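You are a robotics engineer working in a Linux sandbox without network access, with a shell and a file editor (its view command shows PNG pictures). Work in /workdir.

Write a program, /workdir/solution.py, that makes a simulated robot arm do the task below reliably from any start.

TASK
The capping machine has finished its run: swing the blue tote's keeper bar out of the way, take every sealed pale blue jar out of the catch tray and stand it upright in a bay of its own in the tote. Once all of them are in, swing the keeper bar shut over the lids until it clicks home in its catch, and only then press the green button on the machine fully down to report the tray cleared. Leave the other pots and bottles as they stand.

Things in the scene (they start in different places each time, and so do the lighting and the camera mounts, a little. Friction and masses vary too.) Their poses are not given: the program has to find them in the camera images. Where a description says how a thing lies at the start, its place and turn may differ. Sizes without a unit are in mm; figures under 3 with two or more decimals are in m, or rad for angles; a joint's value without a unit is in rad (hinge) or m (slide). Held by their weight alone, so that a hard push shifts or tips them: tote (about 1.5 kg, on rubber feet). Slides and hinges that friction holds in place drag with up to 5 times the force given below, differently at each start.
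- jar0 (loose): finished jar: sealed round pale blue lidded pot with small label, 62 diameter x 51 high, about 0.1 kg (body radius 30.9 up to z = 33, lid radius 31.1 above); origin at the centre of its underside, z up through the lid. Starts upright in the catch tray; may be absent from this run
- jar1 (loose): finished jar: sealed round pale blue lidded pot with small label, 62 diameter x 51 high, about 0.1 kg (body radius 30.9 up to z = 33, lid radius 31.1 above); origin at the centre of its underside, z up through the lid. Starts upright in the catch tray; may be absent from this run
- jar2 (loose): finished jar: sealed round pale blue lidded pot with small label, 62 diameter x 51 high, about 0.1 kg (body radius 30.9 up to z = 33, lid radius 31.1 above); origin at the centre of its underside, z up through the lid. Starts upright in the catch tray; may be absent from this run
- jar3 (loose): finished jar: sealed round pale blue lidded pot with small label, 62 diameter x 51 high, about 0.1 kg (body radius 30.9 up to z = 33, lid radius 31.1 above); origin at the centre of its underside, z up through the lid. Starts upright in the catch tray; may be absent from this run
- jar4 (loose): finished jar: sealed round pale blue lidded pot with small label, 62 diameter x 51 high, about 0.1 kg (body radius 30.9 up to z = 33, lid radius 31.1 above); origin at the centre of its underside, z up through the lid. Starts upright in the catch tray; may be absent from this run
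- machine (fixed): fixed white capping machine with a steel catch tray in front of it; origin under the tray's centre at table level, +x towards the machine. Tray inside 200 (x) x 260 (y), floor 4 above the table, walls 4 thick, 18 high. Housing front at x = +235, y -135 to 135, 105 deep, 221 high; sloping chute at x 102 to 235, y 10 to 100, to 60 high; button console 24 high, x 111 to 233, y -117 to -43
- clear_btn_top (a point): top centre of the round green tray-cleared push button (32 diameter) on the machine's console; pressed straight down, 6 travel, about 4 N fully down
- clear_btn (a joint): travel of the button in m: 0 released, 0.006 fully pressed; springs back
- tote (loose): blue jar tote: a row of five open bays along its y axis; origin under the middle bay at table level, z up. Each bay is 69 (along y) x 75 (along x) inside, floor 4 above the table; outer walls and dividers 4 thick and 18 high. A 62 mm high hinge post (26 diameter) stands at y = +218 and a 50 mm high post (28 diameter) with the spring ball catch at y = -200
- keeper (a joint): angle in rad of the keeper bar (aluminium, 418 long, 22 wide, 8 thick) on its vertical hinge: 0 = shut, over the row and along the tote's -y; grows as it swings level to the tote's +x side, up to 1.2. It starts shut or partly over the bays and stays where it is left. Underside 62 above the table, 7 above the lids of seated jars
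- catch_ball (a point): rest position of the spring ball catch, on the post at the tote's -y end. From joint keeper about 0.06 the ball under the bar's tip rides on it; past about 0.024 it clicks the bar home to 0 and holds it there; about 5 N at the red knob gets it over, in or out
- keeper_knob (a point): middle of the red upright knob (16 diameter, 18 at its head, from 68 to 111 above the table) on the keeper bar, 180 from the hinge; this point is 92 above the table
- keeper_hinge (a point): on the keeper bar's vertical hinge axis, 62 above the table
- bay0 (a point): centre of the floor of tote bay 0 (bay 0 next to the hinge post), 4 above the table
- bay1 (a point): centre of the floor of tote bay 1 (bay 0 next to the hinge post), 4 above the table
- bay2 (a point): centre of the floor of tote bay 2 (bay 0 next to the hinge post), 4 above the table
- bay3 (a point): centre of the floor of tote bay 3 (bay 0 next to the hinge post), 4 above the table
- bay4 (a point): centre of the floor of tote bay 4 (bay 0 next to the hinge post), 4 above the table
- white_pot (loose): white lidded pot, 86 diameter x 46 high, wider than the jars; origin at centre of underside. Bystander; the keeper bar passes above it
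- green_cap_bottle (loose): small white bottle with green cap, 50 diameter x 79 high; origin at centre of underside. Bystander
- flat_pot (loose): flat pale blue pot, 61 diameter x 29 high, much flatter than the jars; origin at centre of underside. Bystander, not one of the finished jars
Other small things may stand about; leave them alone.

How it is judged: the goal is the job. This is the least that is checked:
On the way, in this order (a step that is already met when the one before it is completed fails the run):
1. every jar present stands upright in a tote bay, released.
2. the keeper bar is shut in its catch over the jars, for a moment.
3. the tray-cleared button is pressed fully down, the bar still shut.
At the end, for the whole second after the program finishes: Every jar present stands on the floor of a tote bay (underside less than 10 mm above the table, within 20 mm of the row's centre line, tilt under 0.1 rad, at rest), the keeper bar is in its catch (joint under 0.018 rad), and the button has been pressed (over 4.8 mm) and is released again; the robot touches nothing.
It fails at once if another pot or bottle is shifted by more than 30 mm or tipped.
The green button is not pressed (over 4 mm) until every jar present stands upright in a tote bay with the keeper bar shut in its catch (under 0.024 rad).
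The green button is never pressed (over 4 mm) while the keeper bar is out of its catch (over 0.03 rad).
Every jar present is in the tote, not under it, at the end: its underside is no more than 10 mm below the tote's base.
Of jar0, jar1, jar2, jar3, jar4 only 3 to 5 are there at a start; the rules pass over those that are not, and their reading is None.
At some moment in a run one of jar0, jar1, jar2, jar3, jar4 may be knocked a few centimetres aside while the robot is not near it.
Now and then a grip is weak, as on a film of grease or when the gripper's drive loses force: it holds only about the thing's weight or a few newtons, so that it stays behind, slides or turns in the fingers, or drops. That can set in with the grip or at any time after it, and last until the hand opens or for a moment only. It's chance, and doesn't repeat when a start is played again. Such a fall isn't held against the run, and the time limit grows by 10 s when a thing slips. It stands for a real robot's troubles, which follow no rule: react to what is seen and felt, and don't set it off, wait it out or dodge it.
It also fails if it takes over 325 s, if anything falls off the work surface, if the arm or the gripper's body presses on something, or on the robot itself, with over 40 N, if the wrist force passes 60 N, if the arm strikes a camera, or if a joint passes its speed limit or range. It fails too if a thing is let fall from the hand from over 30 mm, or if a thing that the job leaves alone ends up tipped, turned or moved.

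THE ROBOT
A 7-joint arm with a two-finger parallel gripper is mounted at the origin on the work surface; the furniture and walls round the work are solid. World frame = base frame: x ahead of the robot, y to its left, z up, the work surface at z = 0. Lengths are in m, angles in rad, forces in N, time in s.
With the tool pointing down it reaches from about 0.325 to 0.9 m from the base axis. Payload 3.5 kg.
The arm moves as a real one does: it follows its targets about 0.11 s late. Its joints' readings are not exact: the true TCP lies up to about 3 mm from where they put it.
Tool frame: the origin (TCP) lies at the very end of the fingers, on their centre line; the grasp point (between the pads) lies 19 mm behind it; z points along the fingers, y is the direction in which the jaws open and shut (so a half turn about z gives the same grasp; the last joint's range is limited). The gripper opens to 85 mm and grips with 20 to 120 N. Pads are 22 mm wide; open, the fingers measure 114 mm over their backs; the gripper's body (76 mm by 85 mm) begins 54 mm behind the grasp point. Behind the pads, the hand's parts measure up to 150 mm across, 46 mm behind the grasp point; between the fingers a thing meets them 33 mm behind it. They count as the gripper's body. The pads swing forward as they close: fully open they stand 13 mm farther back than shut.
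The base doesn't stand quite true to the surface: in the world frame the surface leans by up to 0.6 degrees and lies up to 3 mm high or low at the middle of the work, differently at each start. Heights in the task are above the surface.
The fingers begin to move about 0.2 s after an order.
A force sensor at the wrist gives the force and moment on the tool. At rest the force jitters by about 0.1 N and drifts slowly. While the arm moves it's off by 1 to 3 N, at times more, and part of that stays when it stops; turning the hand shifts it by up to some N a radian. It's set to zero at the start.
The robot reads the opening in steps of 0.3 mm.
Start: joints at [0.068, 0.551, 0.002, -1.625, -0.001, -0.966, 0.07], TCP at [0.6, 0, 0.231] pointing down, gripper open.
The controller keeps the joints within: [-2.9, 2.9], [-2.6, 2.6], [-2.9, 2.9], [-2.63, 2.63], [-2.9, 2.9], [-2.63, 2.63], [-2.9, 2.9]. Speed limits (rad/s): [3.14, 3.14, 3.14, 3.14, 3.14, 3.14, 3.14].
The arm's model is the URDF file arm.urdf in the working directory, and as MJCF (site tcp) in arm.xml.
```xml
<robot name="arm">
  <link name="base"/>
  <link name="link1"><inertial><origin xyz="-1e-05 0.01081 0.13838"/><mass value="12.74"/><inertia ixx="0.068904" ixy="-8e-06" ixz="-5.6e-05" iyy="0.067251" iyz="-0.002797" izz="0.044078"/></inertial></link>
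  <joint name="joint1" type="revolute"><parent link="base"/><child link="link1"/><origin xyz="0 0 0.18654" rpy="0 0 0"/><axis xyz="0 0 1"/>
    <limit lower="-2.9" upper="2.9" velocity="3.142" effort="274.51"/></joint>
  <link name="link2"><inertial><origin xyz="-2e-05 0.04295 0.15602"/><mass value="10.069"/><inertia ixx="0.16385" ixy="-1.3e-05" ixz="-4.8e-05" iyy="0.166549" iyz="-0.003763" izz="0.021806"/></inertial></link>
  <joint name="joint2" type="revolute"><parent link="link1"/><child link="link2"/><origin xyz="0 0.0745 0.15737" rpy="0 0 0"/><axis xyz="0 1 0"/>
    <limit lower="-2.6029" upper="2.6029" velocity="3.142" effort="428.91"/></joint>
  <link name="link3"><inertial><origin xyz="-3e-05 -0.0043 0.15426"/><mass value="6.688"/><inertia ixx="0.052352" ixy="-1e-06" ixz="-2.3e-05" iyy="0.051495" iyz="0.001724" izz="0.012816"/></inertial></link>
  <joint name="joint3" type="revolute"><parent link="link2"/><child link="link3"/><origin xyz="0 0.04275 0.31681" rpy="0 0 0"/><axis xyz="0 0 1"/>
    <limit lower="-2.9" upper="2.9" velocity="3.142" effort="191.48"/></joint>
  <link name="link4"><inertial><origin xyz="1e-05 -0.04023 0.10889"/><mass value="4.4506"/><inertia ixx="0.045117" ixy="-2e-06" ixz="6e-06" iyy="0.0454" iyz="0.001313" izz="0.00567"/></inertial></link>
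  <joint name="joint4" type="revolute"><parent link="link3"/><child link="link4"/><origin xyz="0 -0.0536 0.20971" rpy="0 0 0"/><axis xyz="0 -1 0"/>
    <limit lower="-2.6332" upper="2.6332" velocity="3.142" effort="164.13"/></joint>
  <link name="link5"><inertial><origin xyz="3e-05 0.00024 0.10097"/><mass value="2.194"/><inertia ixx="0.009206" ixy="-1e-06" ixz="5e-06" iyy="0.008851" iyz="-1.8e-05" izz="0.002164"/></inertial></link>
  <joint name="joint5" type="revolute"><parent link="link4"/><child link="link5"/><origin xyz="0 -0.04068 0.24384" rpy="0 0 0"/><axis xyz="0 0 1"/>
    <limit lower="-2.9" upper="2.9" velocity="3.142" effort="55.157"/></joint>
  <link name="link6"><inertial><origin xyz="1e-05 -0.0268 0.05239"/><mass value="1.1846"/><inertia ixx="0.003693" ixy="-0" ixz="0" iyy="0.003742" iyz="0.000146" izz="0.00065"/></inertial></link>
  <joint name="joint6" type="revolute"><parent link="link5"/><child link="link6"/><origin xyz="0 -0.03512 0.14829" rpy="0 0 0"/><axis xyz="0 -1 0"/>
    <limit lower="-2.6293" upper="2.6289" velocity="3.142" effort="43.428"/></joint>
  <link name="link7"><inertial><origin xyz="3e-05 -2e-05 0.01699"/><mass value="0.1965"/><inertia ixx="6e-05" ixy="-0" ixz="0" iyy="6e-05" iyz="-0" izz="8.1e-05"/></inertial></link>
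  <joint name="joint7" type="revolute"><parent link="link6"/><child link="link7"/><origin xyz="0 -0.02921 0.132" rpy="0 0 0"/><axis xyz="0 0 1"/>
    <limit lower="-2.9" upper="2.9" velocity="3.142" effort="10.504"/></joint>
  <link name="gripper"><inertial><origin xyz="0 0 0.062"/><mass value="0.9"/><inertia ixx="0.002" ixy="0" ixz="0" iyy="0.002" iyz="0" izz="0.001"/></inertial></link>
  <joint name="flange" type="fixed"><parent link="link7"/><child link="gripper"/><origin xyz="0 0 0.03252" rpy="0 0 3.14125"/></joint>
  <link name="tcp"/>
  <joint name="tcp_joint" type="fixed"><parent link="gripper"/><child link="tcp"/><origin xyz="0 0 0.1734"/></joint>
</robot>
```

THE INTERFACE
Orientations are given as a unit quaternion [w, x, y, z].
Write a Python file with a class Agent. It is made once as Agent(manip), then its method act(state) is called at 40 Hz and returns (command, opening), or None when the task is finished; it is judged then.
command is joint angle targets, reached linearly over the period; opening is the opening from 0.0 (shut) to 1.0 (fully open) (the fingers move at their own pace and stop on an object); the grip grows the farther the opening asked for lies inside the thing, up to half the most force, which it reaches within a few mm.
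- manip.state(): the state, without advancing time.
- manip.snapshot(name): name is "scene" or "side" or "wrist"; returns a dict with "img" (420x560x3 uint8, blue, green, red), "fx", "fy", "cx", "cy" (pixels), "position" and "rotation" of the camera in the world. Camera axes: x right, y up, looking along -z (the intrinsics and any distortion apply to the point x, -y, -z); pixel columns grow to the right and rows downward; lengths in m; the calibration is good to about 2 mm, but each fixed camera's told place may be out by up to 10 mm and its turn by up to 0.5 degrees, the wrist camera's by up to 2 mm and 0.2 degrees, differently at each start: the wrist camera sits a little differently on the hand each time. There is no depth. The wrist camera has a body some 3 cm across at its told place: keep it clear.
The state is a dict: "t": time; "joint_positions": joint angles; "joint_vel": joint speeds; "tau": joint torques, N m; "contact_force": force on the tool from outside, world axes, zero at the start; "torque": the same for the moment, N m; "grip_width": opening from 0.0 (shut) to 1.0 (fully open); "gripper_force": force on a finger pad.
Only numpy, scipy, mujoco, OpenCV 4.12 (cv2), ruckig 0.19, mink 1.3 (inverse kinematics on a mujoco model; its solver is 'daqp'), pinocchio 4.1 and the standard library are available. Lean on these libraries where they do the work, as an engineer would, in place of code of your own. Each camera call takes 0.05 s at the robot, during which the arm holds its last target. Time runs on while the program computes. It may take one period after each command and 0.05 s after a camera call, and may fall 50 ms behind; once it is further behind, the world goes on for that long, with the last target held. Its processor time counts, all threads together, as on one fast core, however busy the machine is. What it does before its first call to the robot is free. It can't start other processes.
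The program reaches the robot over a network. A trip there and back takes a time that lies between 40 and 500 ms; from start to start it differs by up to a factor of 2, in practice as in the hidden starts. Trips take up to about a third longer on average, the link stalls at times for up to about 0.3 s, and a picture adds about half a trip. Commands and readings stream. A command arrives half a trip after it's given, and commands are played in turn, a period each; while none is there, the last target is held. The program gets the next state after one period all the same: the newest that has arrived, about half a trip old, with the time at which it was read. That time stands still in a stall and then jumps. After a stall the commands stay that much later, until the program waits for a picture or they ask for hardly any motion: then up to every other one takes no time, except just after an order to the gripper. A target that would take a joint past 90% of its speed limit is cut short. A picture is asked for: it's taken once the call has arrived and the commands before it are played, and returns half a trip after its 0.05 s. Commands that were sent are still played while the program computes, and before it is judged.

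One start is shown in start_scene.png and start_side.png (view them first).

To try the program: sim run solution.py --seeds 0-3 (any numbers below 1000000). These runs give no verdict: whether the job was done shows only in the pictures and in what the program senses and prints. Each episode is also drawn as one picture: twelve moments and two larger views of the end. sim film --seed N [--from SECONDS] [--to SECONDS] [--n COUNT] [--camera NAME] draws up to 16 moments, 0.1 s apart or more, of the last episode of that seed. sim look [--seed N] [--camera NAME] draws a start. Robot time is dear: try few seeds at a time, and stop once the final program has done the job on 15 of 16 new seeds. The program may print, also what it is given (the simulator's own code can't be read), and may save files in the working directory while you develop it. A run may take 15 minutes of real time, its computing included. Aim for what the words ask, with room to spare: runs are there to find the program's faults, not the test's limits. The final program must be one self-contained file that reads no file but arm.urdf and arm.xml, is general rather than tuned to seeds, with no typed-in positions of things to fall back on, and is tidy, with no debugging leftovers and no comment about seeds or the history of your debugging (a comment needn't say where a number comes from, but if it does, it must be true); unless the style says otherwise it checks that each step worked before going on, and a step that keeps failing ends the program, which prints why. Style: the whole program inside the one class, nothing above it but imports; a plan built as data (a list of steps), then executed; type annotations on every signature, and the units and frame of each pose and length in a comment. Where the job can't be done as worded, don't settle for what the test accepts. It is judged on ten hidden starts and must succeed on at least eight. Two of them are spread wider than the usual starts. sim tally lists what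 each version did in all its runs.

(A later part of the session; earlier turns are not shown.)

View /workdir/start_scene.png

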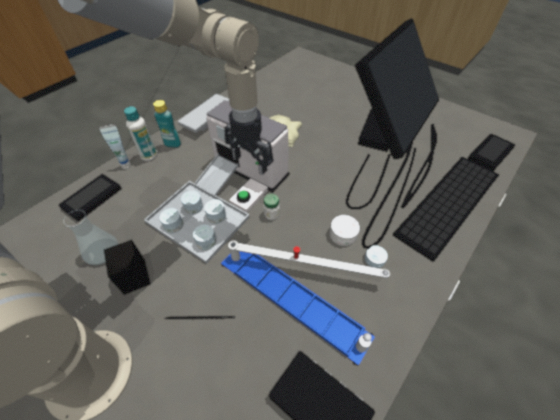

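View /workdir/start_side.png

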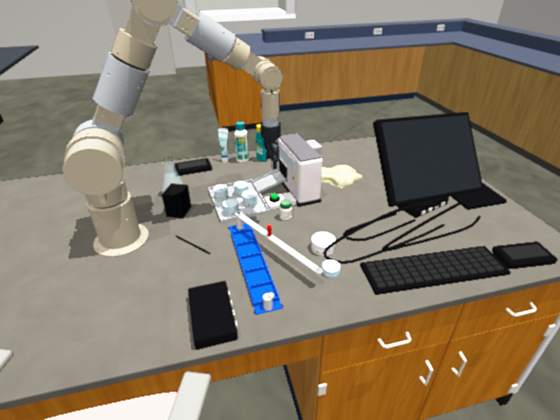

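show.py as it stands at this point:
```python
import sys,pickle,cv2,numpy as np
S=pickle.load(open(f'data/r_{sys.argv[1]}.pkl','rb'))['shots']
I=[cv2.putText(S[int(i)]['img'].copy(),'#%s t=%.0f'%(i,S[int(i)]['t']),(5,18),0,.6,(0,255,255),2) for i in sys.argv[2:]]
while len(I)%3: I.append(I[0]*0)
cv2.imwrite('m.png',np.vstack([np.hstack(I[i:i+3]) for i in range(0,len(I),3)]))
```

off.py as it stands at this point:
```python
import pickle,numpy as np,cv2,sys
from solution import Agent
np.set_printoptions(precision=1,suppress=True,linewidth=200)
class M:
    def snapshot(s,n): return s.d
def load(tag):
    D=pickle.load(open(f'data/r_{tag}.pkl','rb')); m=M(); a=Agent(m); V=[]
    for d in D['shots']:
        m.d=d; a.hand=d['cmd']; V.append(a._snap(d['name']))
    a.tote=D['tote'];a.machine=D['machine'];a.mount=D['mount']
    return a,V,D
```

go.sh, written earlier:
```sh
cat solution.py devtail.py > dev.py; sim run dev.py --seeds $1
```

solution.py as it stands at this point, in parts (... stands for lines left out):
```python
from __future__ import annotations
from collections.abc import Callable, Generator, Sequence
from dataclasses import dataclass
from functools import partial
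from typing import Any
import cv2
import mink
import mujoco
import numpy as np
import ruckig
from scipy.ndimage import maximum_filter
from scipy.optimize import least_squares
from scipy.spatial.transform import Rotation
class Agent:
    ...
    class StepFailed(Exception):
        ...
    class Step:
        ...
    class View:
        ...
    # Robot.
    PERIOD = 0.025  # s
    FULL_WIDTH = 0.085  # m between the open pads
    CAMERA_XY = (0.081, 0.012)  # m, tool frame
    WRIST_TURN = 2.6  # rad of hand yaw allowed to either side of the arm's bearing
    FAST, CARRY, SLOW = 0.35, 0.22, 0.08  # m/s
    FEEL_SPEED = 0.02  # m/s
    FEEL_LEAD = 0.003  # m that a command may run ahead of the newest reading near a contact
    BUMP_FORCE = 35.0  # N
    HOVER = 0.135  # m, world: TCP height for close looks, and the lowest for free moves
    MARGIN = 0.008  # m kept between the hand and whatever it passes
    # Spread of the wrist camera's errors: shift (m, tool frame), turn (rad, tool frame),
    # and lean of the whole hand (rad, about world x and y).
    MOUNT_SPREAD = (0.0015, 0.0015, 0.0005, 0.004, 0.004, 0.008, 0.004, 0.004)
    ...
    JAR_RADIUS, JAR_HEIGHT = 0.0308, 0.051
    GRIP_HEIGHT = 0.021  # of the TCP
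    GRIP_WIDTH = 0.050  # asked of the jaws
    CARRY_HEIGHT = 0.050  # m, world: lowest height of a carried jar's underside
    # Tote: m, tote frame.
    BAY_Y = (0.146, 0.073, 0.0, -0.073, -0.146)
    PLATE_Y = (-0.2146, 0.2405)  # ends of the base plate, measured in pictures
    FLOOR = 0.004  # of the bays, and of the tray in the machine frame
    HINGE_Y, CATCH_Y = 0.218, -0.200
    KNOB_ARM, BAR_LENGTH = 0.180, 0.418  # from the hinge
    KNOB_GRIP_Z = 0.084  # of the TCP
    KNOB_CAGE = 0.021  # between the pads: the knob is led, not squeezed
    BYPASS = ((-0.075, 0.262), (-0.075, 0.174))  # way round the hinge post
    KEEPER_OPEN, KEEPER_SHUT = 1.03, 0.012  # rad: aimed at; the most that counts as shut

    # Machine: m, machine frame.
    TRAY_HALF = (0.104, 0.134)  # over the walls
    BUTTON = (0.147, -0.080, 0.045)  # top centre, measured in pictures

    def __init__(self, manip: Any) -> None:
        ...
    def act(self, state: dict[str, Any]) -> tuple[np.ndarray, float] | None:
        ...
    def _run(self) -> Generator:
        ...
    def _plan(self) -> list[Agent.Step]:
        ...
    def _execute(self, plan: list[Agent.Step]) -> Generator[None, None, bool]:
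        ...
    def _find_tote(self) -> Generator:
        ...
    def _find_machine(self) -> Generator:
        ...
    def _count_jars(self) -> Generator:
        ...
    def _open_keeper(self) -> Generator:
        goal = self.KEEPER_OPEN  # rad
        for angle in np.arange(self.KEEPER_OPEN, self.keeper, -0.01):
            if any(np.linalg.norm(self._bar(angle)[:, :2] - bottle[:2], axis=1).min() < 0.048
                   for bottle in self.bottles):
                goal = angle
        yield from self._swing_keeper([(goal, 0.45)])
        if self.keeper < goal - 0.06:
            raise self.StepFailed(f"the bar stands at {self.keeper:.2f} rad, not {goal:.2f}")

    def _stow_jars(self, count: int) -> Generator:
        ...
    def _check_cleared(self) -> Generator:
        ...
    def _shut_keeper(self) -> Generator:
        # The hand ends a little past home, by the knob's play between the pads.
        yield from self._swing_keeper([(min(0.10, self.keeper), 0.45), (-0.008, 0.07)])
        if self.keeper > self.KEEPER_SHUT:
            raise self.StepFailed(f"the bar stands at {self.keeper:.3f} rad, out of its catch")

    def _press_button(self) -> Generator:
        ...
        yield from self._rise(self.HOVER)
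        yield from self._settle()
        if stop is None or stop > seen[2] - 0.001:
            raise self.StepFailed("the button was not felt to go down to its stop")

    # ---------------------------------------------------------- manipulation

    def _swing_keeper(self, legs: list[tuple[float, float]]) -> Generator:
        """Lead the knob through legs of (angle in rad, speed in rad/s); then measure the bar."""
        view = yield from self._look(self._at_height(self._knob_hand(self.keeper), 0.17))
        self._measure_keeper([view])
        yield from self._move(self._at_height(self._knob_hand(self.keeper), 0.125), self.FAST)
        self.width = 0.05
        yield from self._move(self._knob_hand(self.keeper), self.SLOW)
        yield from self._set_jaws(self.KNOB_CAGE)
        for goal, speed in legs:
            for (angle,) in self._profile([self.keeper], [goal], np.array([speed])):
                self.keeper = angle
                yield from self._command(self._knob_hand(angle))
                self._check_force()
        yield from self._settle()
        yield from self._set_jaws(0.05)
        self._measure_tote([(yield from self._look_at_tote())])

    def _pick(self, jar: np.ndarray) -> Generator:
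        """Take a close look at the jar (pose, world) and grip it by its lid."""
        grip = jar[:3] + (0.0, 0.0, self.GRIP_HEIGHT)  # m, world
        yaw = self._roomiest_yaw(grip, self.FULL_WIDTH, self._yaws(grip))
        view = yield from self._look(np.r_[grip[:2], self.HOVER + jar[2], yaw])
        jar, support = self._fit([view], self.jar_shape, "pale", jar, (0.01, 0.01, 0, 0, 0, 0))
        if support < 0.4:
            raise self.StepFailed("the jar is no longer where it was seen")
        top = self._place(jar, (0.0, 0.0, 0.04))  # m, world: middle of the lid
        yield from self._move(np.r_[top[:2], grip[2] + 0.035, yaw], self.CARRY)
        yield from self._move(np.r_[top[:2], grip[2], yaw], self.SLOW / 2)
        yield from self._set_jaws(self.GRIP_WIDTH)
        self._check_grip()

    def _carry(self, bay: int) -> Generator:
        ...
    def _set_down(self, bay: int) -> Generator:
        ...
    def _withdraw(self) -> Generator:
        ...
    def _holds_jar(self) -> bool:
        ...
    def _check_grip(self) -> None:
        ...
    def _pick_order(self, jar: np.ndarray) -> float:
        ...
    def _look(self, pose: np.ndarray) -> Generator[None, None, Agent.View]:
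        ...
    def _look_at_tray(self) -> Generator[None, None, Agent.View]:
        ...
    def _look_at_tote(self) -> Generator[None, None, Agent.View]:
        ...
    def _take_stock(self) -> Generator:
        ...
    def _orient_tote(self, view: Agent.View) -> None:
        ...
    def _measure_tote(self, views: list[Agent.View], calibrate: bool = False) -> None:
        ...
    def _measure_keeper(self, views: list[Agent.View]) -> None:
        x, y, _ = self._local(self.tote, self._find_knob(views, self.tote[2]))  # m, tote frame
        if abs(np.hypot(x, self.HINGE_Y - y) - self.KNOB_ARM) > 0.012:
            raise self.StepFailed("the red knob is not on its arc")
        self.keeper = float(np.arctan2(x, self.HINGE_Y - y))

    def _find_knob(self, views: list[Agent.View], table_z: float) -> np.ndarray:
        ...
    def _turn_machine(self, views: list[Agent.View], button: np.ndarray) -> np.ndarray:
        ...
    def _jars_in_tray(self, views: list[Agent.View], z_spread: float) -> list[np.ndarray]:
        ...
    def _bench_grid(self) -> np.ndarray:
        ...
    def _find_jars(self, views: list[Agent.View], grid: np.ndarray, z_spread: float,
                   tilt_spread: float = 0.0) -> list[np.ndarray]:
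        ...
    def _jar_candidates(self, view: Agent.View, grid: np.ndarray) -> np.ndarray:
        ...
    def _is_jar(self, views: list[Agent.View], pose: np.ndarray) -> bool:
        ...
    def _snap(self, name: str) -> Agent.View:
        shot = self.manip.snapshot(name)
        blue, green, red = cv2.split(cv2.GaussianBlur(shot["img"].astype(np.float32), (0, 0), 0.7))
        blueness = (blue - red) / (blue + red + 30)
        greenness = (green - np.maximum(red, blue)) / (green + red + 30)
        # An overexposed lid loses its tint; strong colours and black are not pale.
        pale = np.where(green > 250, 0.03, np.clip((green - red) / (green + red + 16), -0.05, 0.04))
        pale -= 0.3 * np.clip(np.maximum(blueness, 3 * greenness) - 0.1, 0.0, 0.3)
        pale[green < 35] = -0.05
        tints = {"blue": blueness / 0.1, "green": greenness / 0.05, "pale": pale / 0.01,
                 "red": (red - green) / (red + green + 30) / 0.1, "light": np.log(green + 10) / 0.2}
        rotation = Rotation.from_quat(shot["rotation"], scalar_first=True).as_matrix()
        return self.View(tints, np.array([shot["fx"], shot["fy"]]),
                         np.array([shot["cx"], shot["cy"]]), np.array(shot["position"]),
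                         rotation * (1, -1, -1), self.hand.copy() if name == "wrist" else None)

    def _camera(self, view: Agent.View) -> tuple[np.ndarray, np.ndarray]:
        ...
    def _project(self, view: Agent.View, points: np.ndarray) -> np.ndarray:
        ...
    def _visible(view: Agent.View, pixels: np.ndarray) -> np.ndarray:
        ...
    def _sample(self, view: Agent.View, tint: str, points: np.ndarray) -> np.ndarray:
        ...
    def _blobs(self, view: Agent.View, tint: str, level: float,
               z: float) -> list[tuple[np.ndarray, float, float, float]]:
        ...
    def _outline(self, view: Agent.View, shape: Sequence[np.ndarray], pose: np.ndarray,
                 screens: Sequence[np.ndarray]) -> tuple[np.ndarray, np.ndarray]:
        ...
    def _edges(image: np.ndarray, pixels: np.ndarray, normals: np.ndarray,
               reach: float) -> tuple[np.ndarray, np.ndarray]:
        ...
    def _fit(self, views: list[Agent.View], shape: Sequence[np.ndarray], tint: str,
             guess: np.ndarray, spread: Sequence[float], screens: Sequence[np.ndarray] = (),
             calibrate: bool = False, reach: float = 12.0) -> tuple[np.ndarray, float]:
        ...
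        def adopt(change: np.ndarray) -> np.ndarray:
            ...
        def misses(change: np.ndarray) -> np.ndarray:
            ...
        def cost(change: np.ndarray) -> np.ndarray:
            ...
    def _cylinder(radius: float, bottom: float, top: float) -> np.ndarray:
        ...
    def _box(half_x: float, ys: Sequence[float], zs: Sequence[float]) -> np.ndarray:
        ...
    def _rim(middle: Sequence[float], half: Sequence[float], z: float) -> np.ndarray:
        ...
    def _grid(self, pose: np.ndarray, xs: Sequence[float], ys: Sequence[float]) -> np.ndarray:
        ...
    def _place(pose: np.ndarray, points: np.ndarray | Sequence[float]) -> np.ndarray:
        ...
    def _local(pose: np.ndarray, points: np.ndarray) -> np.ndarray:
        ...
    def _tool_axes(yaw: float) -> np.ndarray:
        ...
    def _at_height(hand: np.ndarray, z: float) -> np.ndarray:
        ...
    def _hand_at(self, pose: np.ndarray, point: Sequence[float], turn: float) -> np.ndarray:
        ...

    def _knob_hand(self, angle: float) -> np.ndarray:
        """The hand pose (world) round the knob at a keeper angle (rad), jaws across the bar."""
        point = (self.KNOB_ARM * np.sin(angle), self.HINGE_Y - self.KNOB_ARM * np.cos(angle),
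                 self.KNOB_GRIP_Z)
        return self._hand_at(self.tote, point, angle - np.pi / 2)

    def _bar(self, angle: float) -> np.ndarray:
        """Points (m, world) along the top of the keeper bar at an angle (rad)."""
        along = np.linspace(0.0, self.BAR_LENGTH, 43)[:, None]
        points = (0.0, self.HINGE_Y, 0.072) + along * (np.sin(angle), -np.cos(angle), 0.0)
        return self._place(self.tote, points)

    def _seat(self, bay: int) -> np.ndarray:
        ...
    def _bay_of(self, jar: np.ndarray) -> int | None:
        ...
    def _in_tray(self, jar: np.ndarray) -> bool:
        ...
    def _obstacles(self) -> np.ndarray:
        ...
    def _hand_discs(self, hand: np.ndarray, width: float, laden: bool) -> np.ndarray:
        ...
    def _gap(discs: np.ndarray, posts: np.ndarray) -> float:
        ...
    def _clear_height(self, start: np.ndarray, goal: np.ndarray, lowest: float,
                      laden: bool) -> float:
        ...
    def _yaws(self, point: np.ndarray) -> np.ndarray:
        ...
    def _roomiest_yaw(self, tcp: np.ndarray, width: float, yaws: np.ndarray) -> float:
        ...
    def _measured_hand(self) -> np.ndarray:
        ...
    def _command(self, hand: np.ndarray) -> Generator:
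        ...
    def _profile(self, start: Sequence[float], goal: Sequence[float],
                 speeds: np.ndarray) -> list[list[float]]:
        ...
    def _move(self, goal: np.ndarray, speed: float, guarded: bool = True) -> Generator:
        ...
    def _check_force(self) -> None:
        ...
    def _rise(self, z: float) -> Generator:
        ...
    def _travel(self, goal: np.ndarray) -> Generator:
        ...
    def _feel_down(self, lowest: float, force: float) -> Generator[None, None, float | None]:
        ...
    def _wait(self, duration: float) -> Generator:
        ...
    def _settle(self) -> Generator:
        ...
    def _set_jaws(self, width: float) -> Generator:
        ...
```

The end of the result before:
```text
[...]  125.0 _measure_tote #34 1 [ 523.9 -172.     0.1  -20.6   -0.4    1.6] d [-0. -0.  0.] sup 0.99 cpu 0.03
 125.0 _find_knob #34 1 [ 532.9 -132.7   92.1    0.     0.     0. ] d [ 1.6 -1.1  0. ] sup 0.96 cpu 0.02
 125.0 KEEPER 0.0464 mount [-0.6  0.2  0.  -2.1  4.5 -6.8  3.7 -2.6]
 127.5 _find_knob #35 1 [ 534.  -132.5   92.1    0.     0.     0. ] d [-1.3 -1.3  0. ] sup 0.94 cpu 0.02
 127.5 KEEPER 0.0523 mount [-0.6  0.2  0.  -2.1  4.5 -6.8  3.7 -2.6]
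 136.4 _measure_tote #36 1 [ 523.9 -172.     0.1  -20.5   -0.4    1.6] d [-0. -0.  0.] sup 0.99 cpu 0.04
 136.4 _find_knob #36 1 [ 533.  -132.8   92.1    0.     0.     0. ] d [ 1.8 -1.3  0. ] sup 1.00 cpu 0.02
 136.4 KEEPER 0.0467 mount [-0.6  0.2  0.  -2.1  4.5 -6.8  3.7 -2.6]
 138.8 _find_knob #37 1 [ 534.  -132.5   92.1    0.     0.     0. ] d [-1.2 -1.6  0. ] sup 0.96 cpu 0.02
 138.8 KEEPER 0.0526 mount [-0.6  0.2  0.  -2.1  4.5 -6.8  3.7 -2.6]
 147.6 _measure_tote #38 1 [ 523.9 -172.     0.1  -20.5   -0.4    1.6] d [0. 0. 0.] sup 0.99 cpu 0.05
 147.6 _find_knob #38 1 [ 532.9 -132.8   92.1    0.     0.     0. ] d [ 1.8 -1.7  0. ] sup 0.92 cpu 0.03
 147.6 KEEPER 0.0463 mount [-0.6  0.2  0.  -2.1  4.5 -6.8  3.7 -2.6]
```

```bash
cd /workdir; python3 show.py 662403 16 17 26 27 28 29 32 33 18; cat > tr.py <<'E'
import pickle,sys,numpy as np
np.set_printoptions(precision=1,suppress=True,linewidth=200)
T=pickle.load(open(f'data/r_{sys.argv[1]}.pkl','rb'))['trace']
for r in T[(T[:,0]>float(sys.argv[2]))&(T[:,0]<float(sys.argv[3]))][::int(sys.argv[4])]:
    print('%.2f'%r[0],r[1:4]*1e3,r[5:8]*1e3,'F',r[9:12],'w',r[12:14]*1e3,'%.1f'%r[14])
F=np.linalg.norm(T[:,9:12],axis=1); from scipy.signal import find_peaks
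print([(round(T[i,0],1).item(),round(F[i]) ) for i in find_peaks(F,height=9,distance=80)[0]])
E
python3 tr.py 662403 107 112 6;python3 tr.py 662403 42.5 44.5 3; python3 tr.py 662403 33.5 35.5 4
```

View /workdir/m.png

```text
107.02 [ 542.6 -133.5   84.2] [ 545.3 -134.1   85.5] F [-0.2 -0.1  1. ] w [21. 21.] 0.1
107.17 [ 542.  -133.6   84.2] [ 543.3 -134.    84.8] F [-0.1  0.2  0.9] w [21. 21.] 0.1
107.32 [ 540.5 -133.7   84.2] [ 543.1 -133.9   84.7] F [-0.2  0.1  0.4] w [21. 21.] 0.1
107.47 [ 538.7 -133.8   84.2] [ 541.9 -133.8   84.2] F [0.2 0.1 0.5] w [21. 21.] 0.2
107.62 [ 536.8 -133.9   84.2] [ 539.8 -133.7   83.8] F [-0.1  0.3  0.4] w [21. 21.] 0.1
107.77 [ 534.9 -134.    84.2] [ 538.  -133.9   84. ] F [-0.3 -0.2 -0.8] w [21. 21.] 0.1
107.92 [ 533.  -134.    84.2] [ 536.2 -134.    84.2] F [-0.2  0.1  0.1] w [21. 21.] 0.1
108.07 [ 531.1 -134.1   84.2] [ 534.4 -134.1   84.2] F [-0.1  0.3  0.2] w [21. 21.] 0.1
108.22 [ 529.2 -134.1   84.2] [ 533.1 -134.1   84.3] F [ 1.2  0.5 -1.2] w [21. 21.] 0.8
108.37 [ 527.3 -134.1   84.2] [ 532.4 -134.1   84.3] F [ 4.7  1.4 -3.5] w [21. 21.] 2.5
108.52 [ 525.4 -134.1   84.2] [ 531.4 -134.    84.6] F [ 6.   1.9 -1.9] w [21. 21.] 3.3
108.67 [ 523.9 -134.    84.2] [ 530.5 -133.9   84.9] F [ 7.4  3.2 -0.5] w [21. 21.] 3.9
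108.82 [ 523.2 -134.    84.2] [ 529.6 -133.8   85.3] F [8.5 3.4 0.9] w [21. 21.] 4.4
108.97 [ 523.2 -134.    84.2] [ 528.8 -133.8   85.5] F [8.6 3.6 1.7] w [21. 21.] 4.6
109.11 [ 523.2 -134.    84.2] [ 528.6 -133.7   85.6] F [9.1 3.5 1.7] w [21. 21.] 4.8
109.26 [ 523.2 -134.    84.2] [ 528.6 -133.7   85.6] F [9.3 3.5 1.8] w [21. 21.] 4.8
109.42 [ 523.2 -134.    84.2] [ 528.6 -133.7   85.6] F [9.  3.5 1.7] w [21. 21.] 4.8
109.56 [ 523.2 -134.    84.2] [ 528.6 -133.7   85.6] F [9.1 3.4 1.7] w [21. 21.] 4.8
109.71 [ 523.2 -134.    84.2] [ 528.6 -133.7   85.6] F [9.  3.5 1.6] w [21. 21.] 4.8
109.87 [ 523.2 -134.    84.2] [ 528.6 -133.7   85.6] F [9.1 3.4 1.6] w [21. 21.] 4.8
110.02 [ 523.2 -134.    84.2] [ 528.6 -133.7   85.6] F [9.1 3.5 1.9] w [21. 21.] 4.8
110.17 [ 523.2 -134.    84.2] [ 528.6 -133.7   85.6] F [9.  3.4 1.6] w [21. 21.] 4.8
110.32 [ 523.2 -134.    84.2] [ 528.6 -133.7   85.6] F [9.1 3.5 1.8] w [21. 21.] 4.8
110.47 [ 523.2 -134.    84.2] [ 528.6 -133.7   85.6] F [9.1 3.4 1.7] w [21. 21.] 4.8
110.62 [ 523.2 -134.    84.2] [ 528.6 -133.7   85.6] F [9.1 3.6 1.8] w [21. 21.] 4.8
110.77 [ 523.2 -134.    84.2] [ 528.6 -133.7   85.6] F [9.2 3.6 1.8] w [21. 21.] 4.8
110.92 [ 523.2 -134.    84.2] [ 528.6 -133.7   85.6] F [9.2 3.4 1.8] w [21. 21.] 4.8
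111.06 [ 523.2 -134.    84.2] [ 528.6 -133.7   85.6] F [9.3 3.5 1.7] w [50. 21.] 4.8
111.22 [ 523.2 -134.    84.2] [ 528.6 -133.7   85.6] F [9.2 3.6 1.7] w [50. 21.] 4.8
111.37 [ 523.2 -134.    84.2] [ 525.1 -133.8   84.4] F [ 3.6  1.4 -5.4] w [50.  32.9] 2.4
111.52 [ 523.2 -134.    84.3] [ 522.4 -133.9   84.2] F [-0.1  0.1 -0.6] w [50.  49.9] 0.0
111.67 [ 523.2 -134.    95.3] [ 522.3 -134.    84.3] F [-0.8  0.4 -0.5] w [50.  49.9] 0.0
111.81 [ 523.2 -134.   120.7] [ 521.6 -133.9   84.7] F [-0.8  0.1 -0.8] w [50.  49.9] 0.0
111.97 [ 523.2 -134.   134.5] [ 521.1 -133.8  100.5] F [-0.3  0.1 -0. ] w [50.  49.9] 0.0
[(34.5, 36), (43.8, 25), (52.3, 28), (59.9, 29), (67.9, 28), (75.5, 32), (83.3, 25), (90.8, 34), (109.9, 10), (120.6, 10), (131.4, 10), (133.4, 10), (144.3, 10)]
42.51 [ 520.8 -318.    36.6] [ 521.  -318.2   39.6] F [-0.1  0.2 -0.6] w [50.  60.4] 65.1
42.59 [ 520.8 -318.    35.1] [ 520.8 -318.1   38.1] F [-0.6  0.8 -0.8] w [50.  60.4] 65.1
42.67 [ 520.8 -318.    34.1] [ 520.5 -317.9   37.1] F [-0.9  0.7 -0.9] w [50.  60.4] 65.1
42.74 [ 520.8 -318.    33.8] [ 520.8 -318.1   36.8] F [-0.7  0.7 -0.5] w [50.  60.4] 65.1
42.82 [ 520.8 -318.    33. ] [ 521.  -318.2   36. ] F [-0.4  0.4 -0.9] w [50.  60.4] 65.1
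42.89 [ 520.8 -318.    31.6] [ 520.8 -318.1   34.6] F [-0.8  0.6 -1.3] w [50.  60.4] 65.1
42.97 [ 520.8 -318.    30.8] [ 520.5 -317.9   33.8] F [-0.6  0.  -1.3] w [50.  60.4] 65.1
43.04 [ 520.8 -318.    30.4] [ 520.8 -318.1   33.4] F [-0.5  0.1 -0.7] w [50.  60.4] 65.1
43.12 [ 520.8 -318.    29.4] [ 521.  -318.2   32.4] F [-1.3  0.5 -1. ] w [50.  60.4] 65.1
43.19 [ 520.8 -318.    28.1] [ 520.8 -318.    31.1] F [-0.9  0.6 -1.2] w [50.  60.4] 65.1
43.27 [ 520.8 -318.    27.4] [ 520.6 -317.9   30.4] F [-0.7  0.4 -1.1] w [50.  60.4] 65.1
43.34 [ 520.8 -318.    26.9] [ 520.9 -318.1   29.9] F [-1.   0.4 -0.9] w [50.  60.4] 65.1
43.42 [ 520.8 -318.    25.9] [ 521.  -318.2   28.9] F [-0.8 -0.1 -0.9] w [50.  60.4] 65.1
43.49 [ 520.8 -318.    24.7] [ 520.7 -318.    27.7] F [-0.7  0.5 -0.8] w [50.  60.4] 65.1
43.57 [ 520.8 -318.    24.7] [ 520.7 -318.    27.4] F [-1.   1.3  3.4] w [78.  60.4] 65.6
43.64 [ 520.8 -318.    24.7] [ 520.7 -317.9   27.2] F [-1.4  3.7 11.6] w [78.  60.4] 66.4
43.72 [ 520.8 -318.    24.7] [ 520.8 -317.8   27.1] F [-2.2  5.7 21.7] w [78.  60.4] 67.5
43.79 [ 520.8 -318.    24.7] [ 520.8 -317.9   27. ] F [-2.1  6.3 23.8] w [78.  60.4] 67.7
43.86 [ 520.8 -318.    24.7] [ 520.9 -318.    27. ] F [-3.3  3.2  9.6] w [78.  61.1] 37.6
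43.94 [ 520.8 -318.    24.7] [ 520.9 -318.4   24.7] F [-0.9  0.1 -0.1] w [78. 72.] 0.0
44.02 [ 520.8 -318.    24.8] [ 521.1 -318.3   24.8] F [-0.3  0.2  0.6] w [78.  78.1] 0.0
44.09 [ 520.8 -318.    27.5] [ 520.7 -318.    24.4] F [-1.1  0.4 -0. ] w [78.  78.1] 0.0
44.17 [ 520.8 -318.    36. ] [ 520.9 -318.4   24.7] F [-0.5  0.1  0.4] w [78.  78.1] 0.0
44.23 [ 520.8 -318.    51.3] [ 520.9 -318.    24.5] F [-0.8  0.4  0.1] w [78.  78.1] 0.0
44.32 [ 520.8 -318.    71.6] [ 519.9 -317.7   25. ] F [-0.7  0.6 -1.1] w [78.  78.1] 0.0
44.39 [ 520.8 -318.    93.3] [ 518.6 -316.9   29.7] F [-1.   0.4 -1.9] w [78.  78.1] 0.0
44.47 [ 520.8 -318.   112.7] [ 518.2 -316.6   41.8] F [-0.5  1.2 -1.4] w [78.  78.1] 0.0
[(34.5, 36), (43.8, 25), (52.3, 28), (59.9, 29), (67.9, 28), (75.5, 32), (83.3, 25), (90.8, 34), (109.9, 10), (120.6, 10), (131.4, 10), (133.4, 10), (144.3, 10)]
33.51 [472.  153.8  32.4] [472.1 153.6  42.9] F [-0.3  0.2  0.4] w [85.  84.9] 0.0
33.61 [472.  153.8  29. ] [472.1 153.7  39. ] F [0.  0.6 0.2] w [85.  84.9] 0.0
33.72 [472.  153.8  26.8] [472.1 153.8  34.7] F [0.2 0.9 0.5] w [85.  84.9] 0.0
33.82 [472.  153.8  25.9] [472.  153.8  30.8] F [ 0.8  0.7 -0.2] w [85.  84.9] 0.0
33.92 [472.  153.8  25.9] [471.9 153.7  27.8] F [-0.2  0.1  0.3] w [85.  84.9] 0.0
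34.01 [472.  153.8  25.9] [471.9 153.7  26.3] F [ 0.3  0.1 -0.3] w [50.  84.9] 0.0
34.12 [472.  153.8  25.9] [472.  153.8  25.9] F [ 0.1  0.6 -0. ] w [50.  84.9] 0.0
34.22 [472.  153.8  25.9] [472.1 153.8  25.9] F [ 0.2  0.3 -0.1] w [50.  84.9] 0.0
34.32 [472.  153.8  25.9] [472.1 153.8  26. ] F [0.3 0.4 0.1] w [50.  80.4] 0.0
34.42 [472.  153.8  25.9] [472.1 153.8  25.9] F [ 0.2  0.5 -0. ] w [50.  67.2] 0.0
34.52 [472.  153.8  25.9] [472.8 154.1  26.5] F [0.9 0.3 0.5] w [50.  60.4] 64.9
34.62 [472.  153.8  25.9] [472.8 154.   26.4] F [0.2 0.7 9.9] w [50.  60.4] 66.1
34.71 [472.  153.8  25.9] [472.8 154.   26.4] F [0.3 0.6 9.4] w [50.  60.4] 66.2
34.82 [472.  153.8  26.8] [472.8 154.   26.4] F [0.6 0.9 8.5] w [50.  60.4] 66.2
34.92 [472.  153.8  33. ] [472.8 154.   26.4] F [0.5 0.8 8.9] w [50.  60.4] 66.2
35.01 [472.  153.8  45.4] [472.8 154.   26.4] F [0.6 0.5 7.4] w [50.  60.4] 66.2
35.11 [472.  153.8  58.9] [471.  153.4  27.4] F [ 0.   0.  -1.8] w [50.  60.4] 65.1
35.22 [472.  153.8  68.3] [470.1 153.   36.5] F [-0.8 -0.7 -2. ] w [50.  60.4] 65.1
35.32 [472.  153.8  70.9] [471.5 153.5  51. ] F [ 2.  -0.3 -2. ] w [50.  60.4] 65.1
35.42 [472.  153.7  71. ] [473.  154.1  64.6] F [1.7 2.8 0.1] w [50.  60.4] 65.1
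[(34.5, 36), (43.8, 25), (52.3, 28), (59.9, 29), (67.9, 28), (75.5, 32), (83.3, 25), (90.8, 34), (109.9, 10), (120.6, 10), (131.4, 10), (133.4, 10), (144.3, 10)]
```

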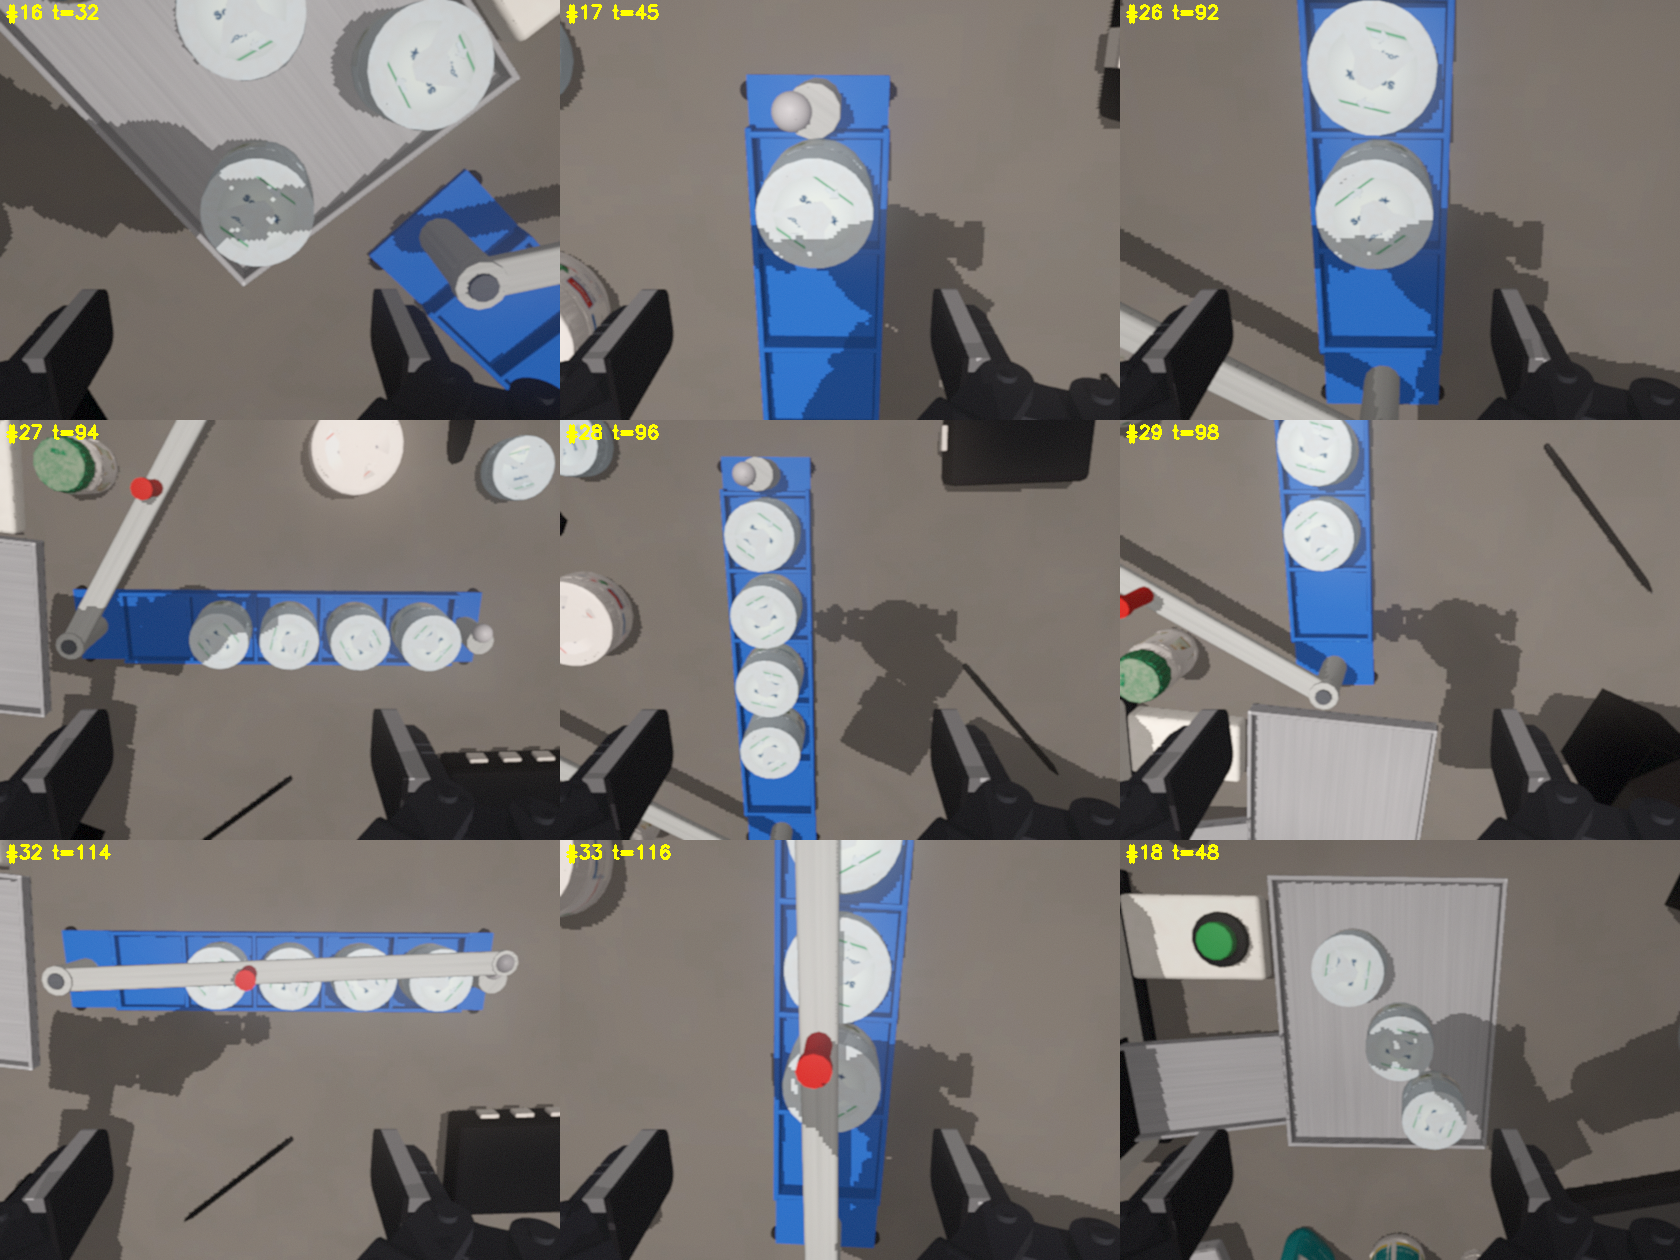

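```bash
cd /workdir; python3 - <<'E'
s=open('solution.py').read()
def R(a,b):
    global s
    assert s.count(a)==1,a
    s=s.replace(a,b)
R("pale -= 0.3 * np.clip(np.maximum(blueness, 3 * greenness) - 0.1, 0.0, 0.3)","pale -= 0.7 * np.clip(np.maximum(blueness, 2 * greenness) - 0.09, 0.0, 0.13)")
R("FEEL_LEAD = 0.003","FEEL_LEAD = 0.002")
R("KNOB_CAGE = 0.021","KNOB_CAGE = 0.0195")
R("1.03, 0.012","1.03, 0.014")
R("""        yield from self._swing_keeper([(goal, 0.45)])
""","""        yield from self._take_knob()
        if self.keeper < self.CATCH_ANGLE:
            yield from self._lead_knob(self.CATCH_ANGLE, 0.10)
        yield from self._lead_knob(goal, 0.45)
        yield from self._leave_knob()
""")
R("""        # The hand ends a little past home, by the knob's play between the pads.
        yield from self._swing_keeper([(min(0.10, self.keeper), 0.45), (-0.008, 0.07)])
""","""        yield from self._take_knob()
        yield from self._lead_knob(min(self.CATCH_ANGLE, self.keeper), 0.45)
        # The knob has play between the pads and the arm yields to the catch, so aim farther
        # and farther past home (rad) until the joint readings show that the hand got there.
        for goal in np.arange(-0.02, -0.065, -0.01):
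            yield from self._lead_knob(goal, 0.15)
            yield from self._settle()
            if self._keeper_angle(self._measured_hand()[:3]) < -0.004:
                break
        yield from self._leave_knob()
""")
R("""    KEEPER_OPEN, KEEPER_SHUT""","""    CATCH_ANGLE = 0.10  # rad: beyond it the bar is clear of the catch
    KEEPER_OPEN, KEEPER_SHUT""")
R('''    def _swing_keeper(self, legs: list[tuple[float, float]]) -> Generator:
        """Lead the knob through legs of (angle in rad, speed in rad/s); then measure the bar."""
''','''    def _take_knob(self) -> Generator:
        """Take a close look at the knob and close the fingers loosely round it."""
''')
R('''        for goal, speed in legs:
            for (angle,) in self._profile([self.keeper], [goal], np.array([speed])):
                self.keeper = angle
                yield from self._command(self._knob_hand(angle))
                self._check_force()
''','''
    def _lead_knob(self, goal: float, speed: float) -> Generator:
        """Move along the knob's arc to a keeper angle (rad) at a speed (rad/s)."""
        for (angle,) in self._profile([self.keeper], [goal], np.array([speed])):
            self.keeper = angle
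            yield from self._command(self._knob_hand(angle))
            self._check_force()

    def _leave_knob(self) -> Generator:
        """Let go of the knob and see where the bar and the tote now stand."""
''')
R('''        x, y, _ = self._local(self.tote, self._find_knob(views, self.tote[2]))  # m, tote frame
        if abs(np.hypot(x, self.HINGE_Y - y) - self.KNOB_ARM) > 0.012:
            raise self.StepFailed("the red knob is not on its arc")
        self.keeper = float(np.arctan2(x, self.HINGE_Y - y))
''','''        knob = self._find_knob(views, self.tote[2])  # m, world
        angle = self._keeper_angle(knob)
        if np.linalg.norm(self._knob_hand(angle)[:2] - knob[:2]) > 0.012:
            raise self.StepFailed("the red knob is not on its arc")
        self.keeper = angle
''')
R('''    def _bar(self''','''    def _keeper_angle(self, point: np.ndarray) -> float:
        """The keeper angle (rad) at which the bar points at a point (m, world)."""
        x, y, _ = self._local(self.tote, point)
        return float(np.arctan2(x, self.HINGE_Y - y))

    def _bar(self''')
R('''        yield from self._set_jaws(self.GRIP_WIDTH)
''','''        for width in np.arange(0.070, self.GRIP_WIDTH, -0.0006):  # m: meet the lid gently
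            self.width = width
            yield
        yield from self._set_jaws(self.GRIP_WIDTH)
''')
R('''        yield from self._move(np.r_[top[:2], grip[2], yaw], self.SLOW / 2)
''','''        yield from self._move(np.r_[top[:2], grip[2], yaw], self.SLOW / 2)
''')
s=s.replace("np.arange(0.070, self.GRIP_WIDTH, -0.0006)","np.arange(0.074, self.GRIP_WIDTH, -0.0007)")
open('solution.py','w').write(s)
E
cat > t2.py <<'E'
from off import *
a,V,D=load('662403')
for j in a._find_jars(V[27:31],a._bench_grid(),.02,.2): print(a._local(a.tote,j[:3])*1e3,j[4:]*1e3,a._fit(V[27:31],a.jar_shape,'pale',j,(.01,.01,0,0,0,0))[1])
for i,b in ((17,4),(20,3),(26,1)): print(a._fit([V[i]],a.jar_shape,'pale',a._seat(b),(.01,.01,0,0,0,0))[1])
E
python3 t2.py; sh go.sh 1-3
```

```text
[-1.  71.7  6.9] [ 40.7 -21.4] 0.8571428571428571
[-1.5  0.1  6.7] [42.   1.8] 0.7487684729064039
[  0.4 -73.8   6.7] [-4.8 -7.6] 0.7891156462585034
[  -0.3 -147.2    7.1] [20.  -9.8] 0.8092105263157895
0.7923076923076923
0.7384615384615385
0.8923076923076924
seed 1: ran (143.37 s, 1.17 s of it while the program computed)
  peaks (forces smoothed over 0.04 s; joint_speed as a share of its limit): {'wrist_N': 21.52, 'joint_speed': 0.66}
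  printed:
    Done: 4 jars stowed, keeper bar shut, button pressed.
    log 662403
seed 2: ran (142.27 s, 1.15 s of it while the program computed)
  peaks (forces smoothed over 0.04 s; joint_speed as a share of its limit): {'wrist_N': 23.98, 'joint_speed': 0.69}
  printed:
    Done: 4 jars stowed, keeper bar shut, button pressed.
    log 340062
seed 3: ran (160.52 s, 1.35 s of it while the program computed)
  peaks (forces smoothed over 0.04 s; joint_speed as a share of its limit): {'wrist_N': 20.4, 'joint_speed': 0.68}
  printed:
    131 s: 'shut the keeper bar', try 1: the bar stands at 0.051 rad, out of its catch
    140 s: 'shut the keeper bar', try 2: the bar stands at 0.051 rad, out of its catch
    149 s: 'shut the keeper bar', try 3: the bar stands at 0.050 rad, out of its catch
    159 s: 'shut the keeper bar', try 4: the bar stands at 0.051 rad, out of its catch
    Stopped: 'shut the keeper bar' failed 4 times.
    log 380079
seed 1 drawn, picture: /workdir/pics/film_10_1.png
seed 2 drawn, picture: /workdir/pics/film_10_2.png
seed 3 drawn, picture: /workdir/pics/film_10_3.png
3 run
```

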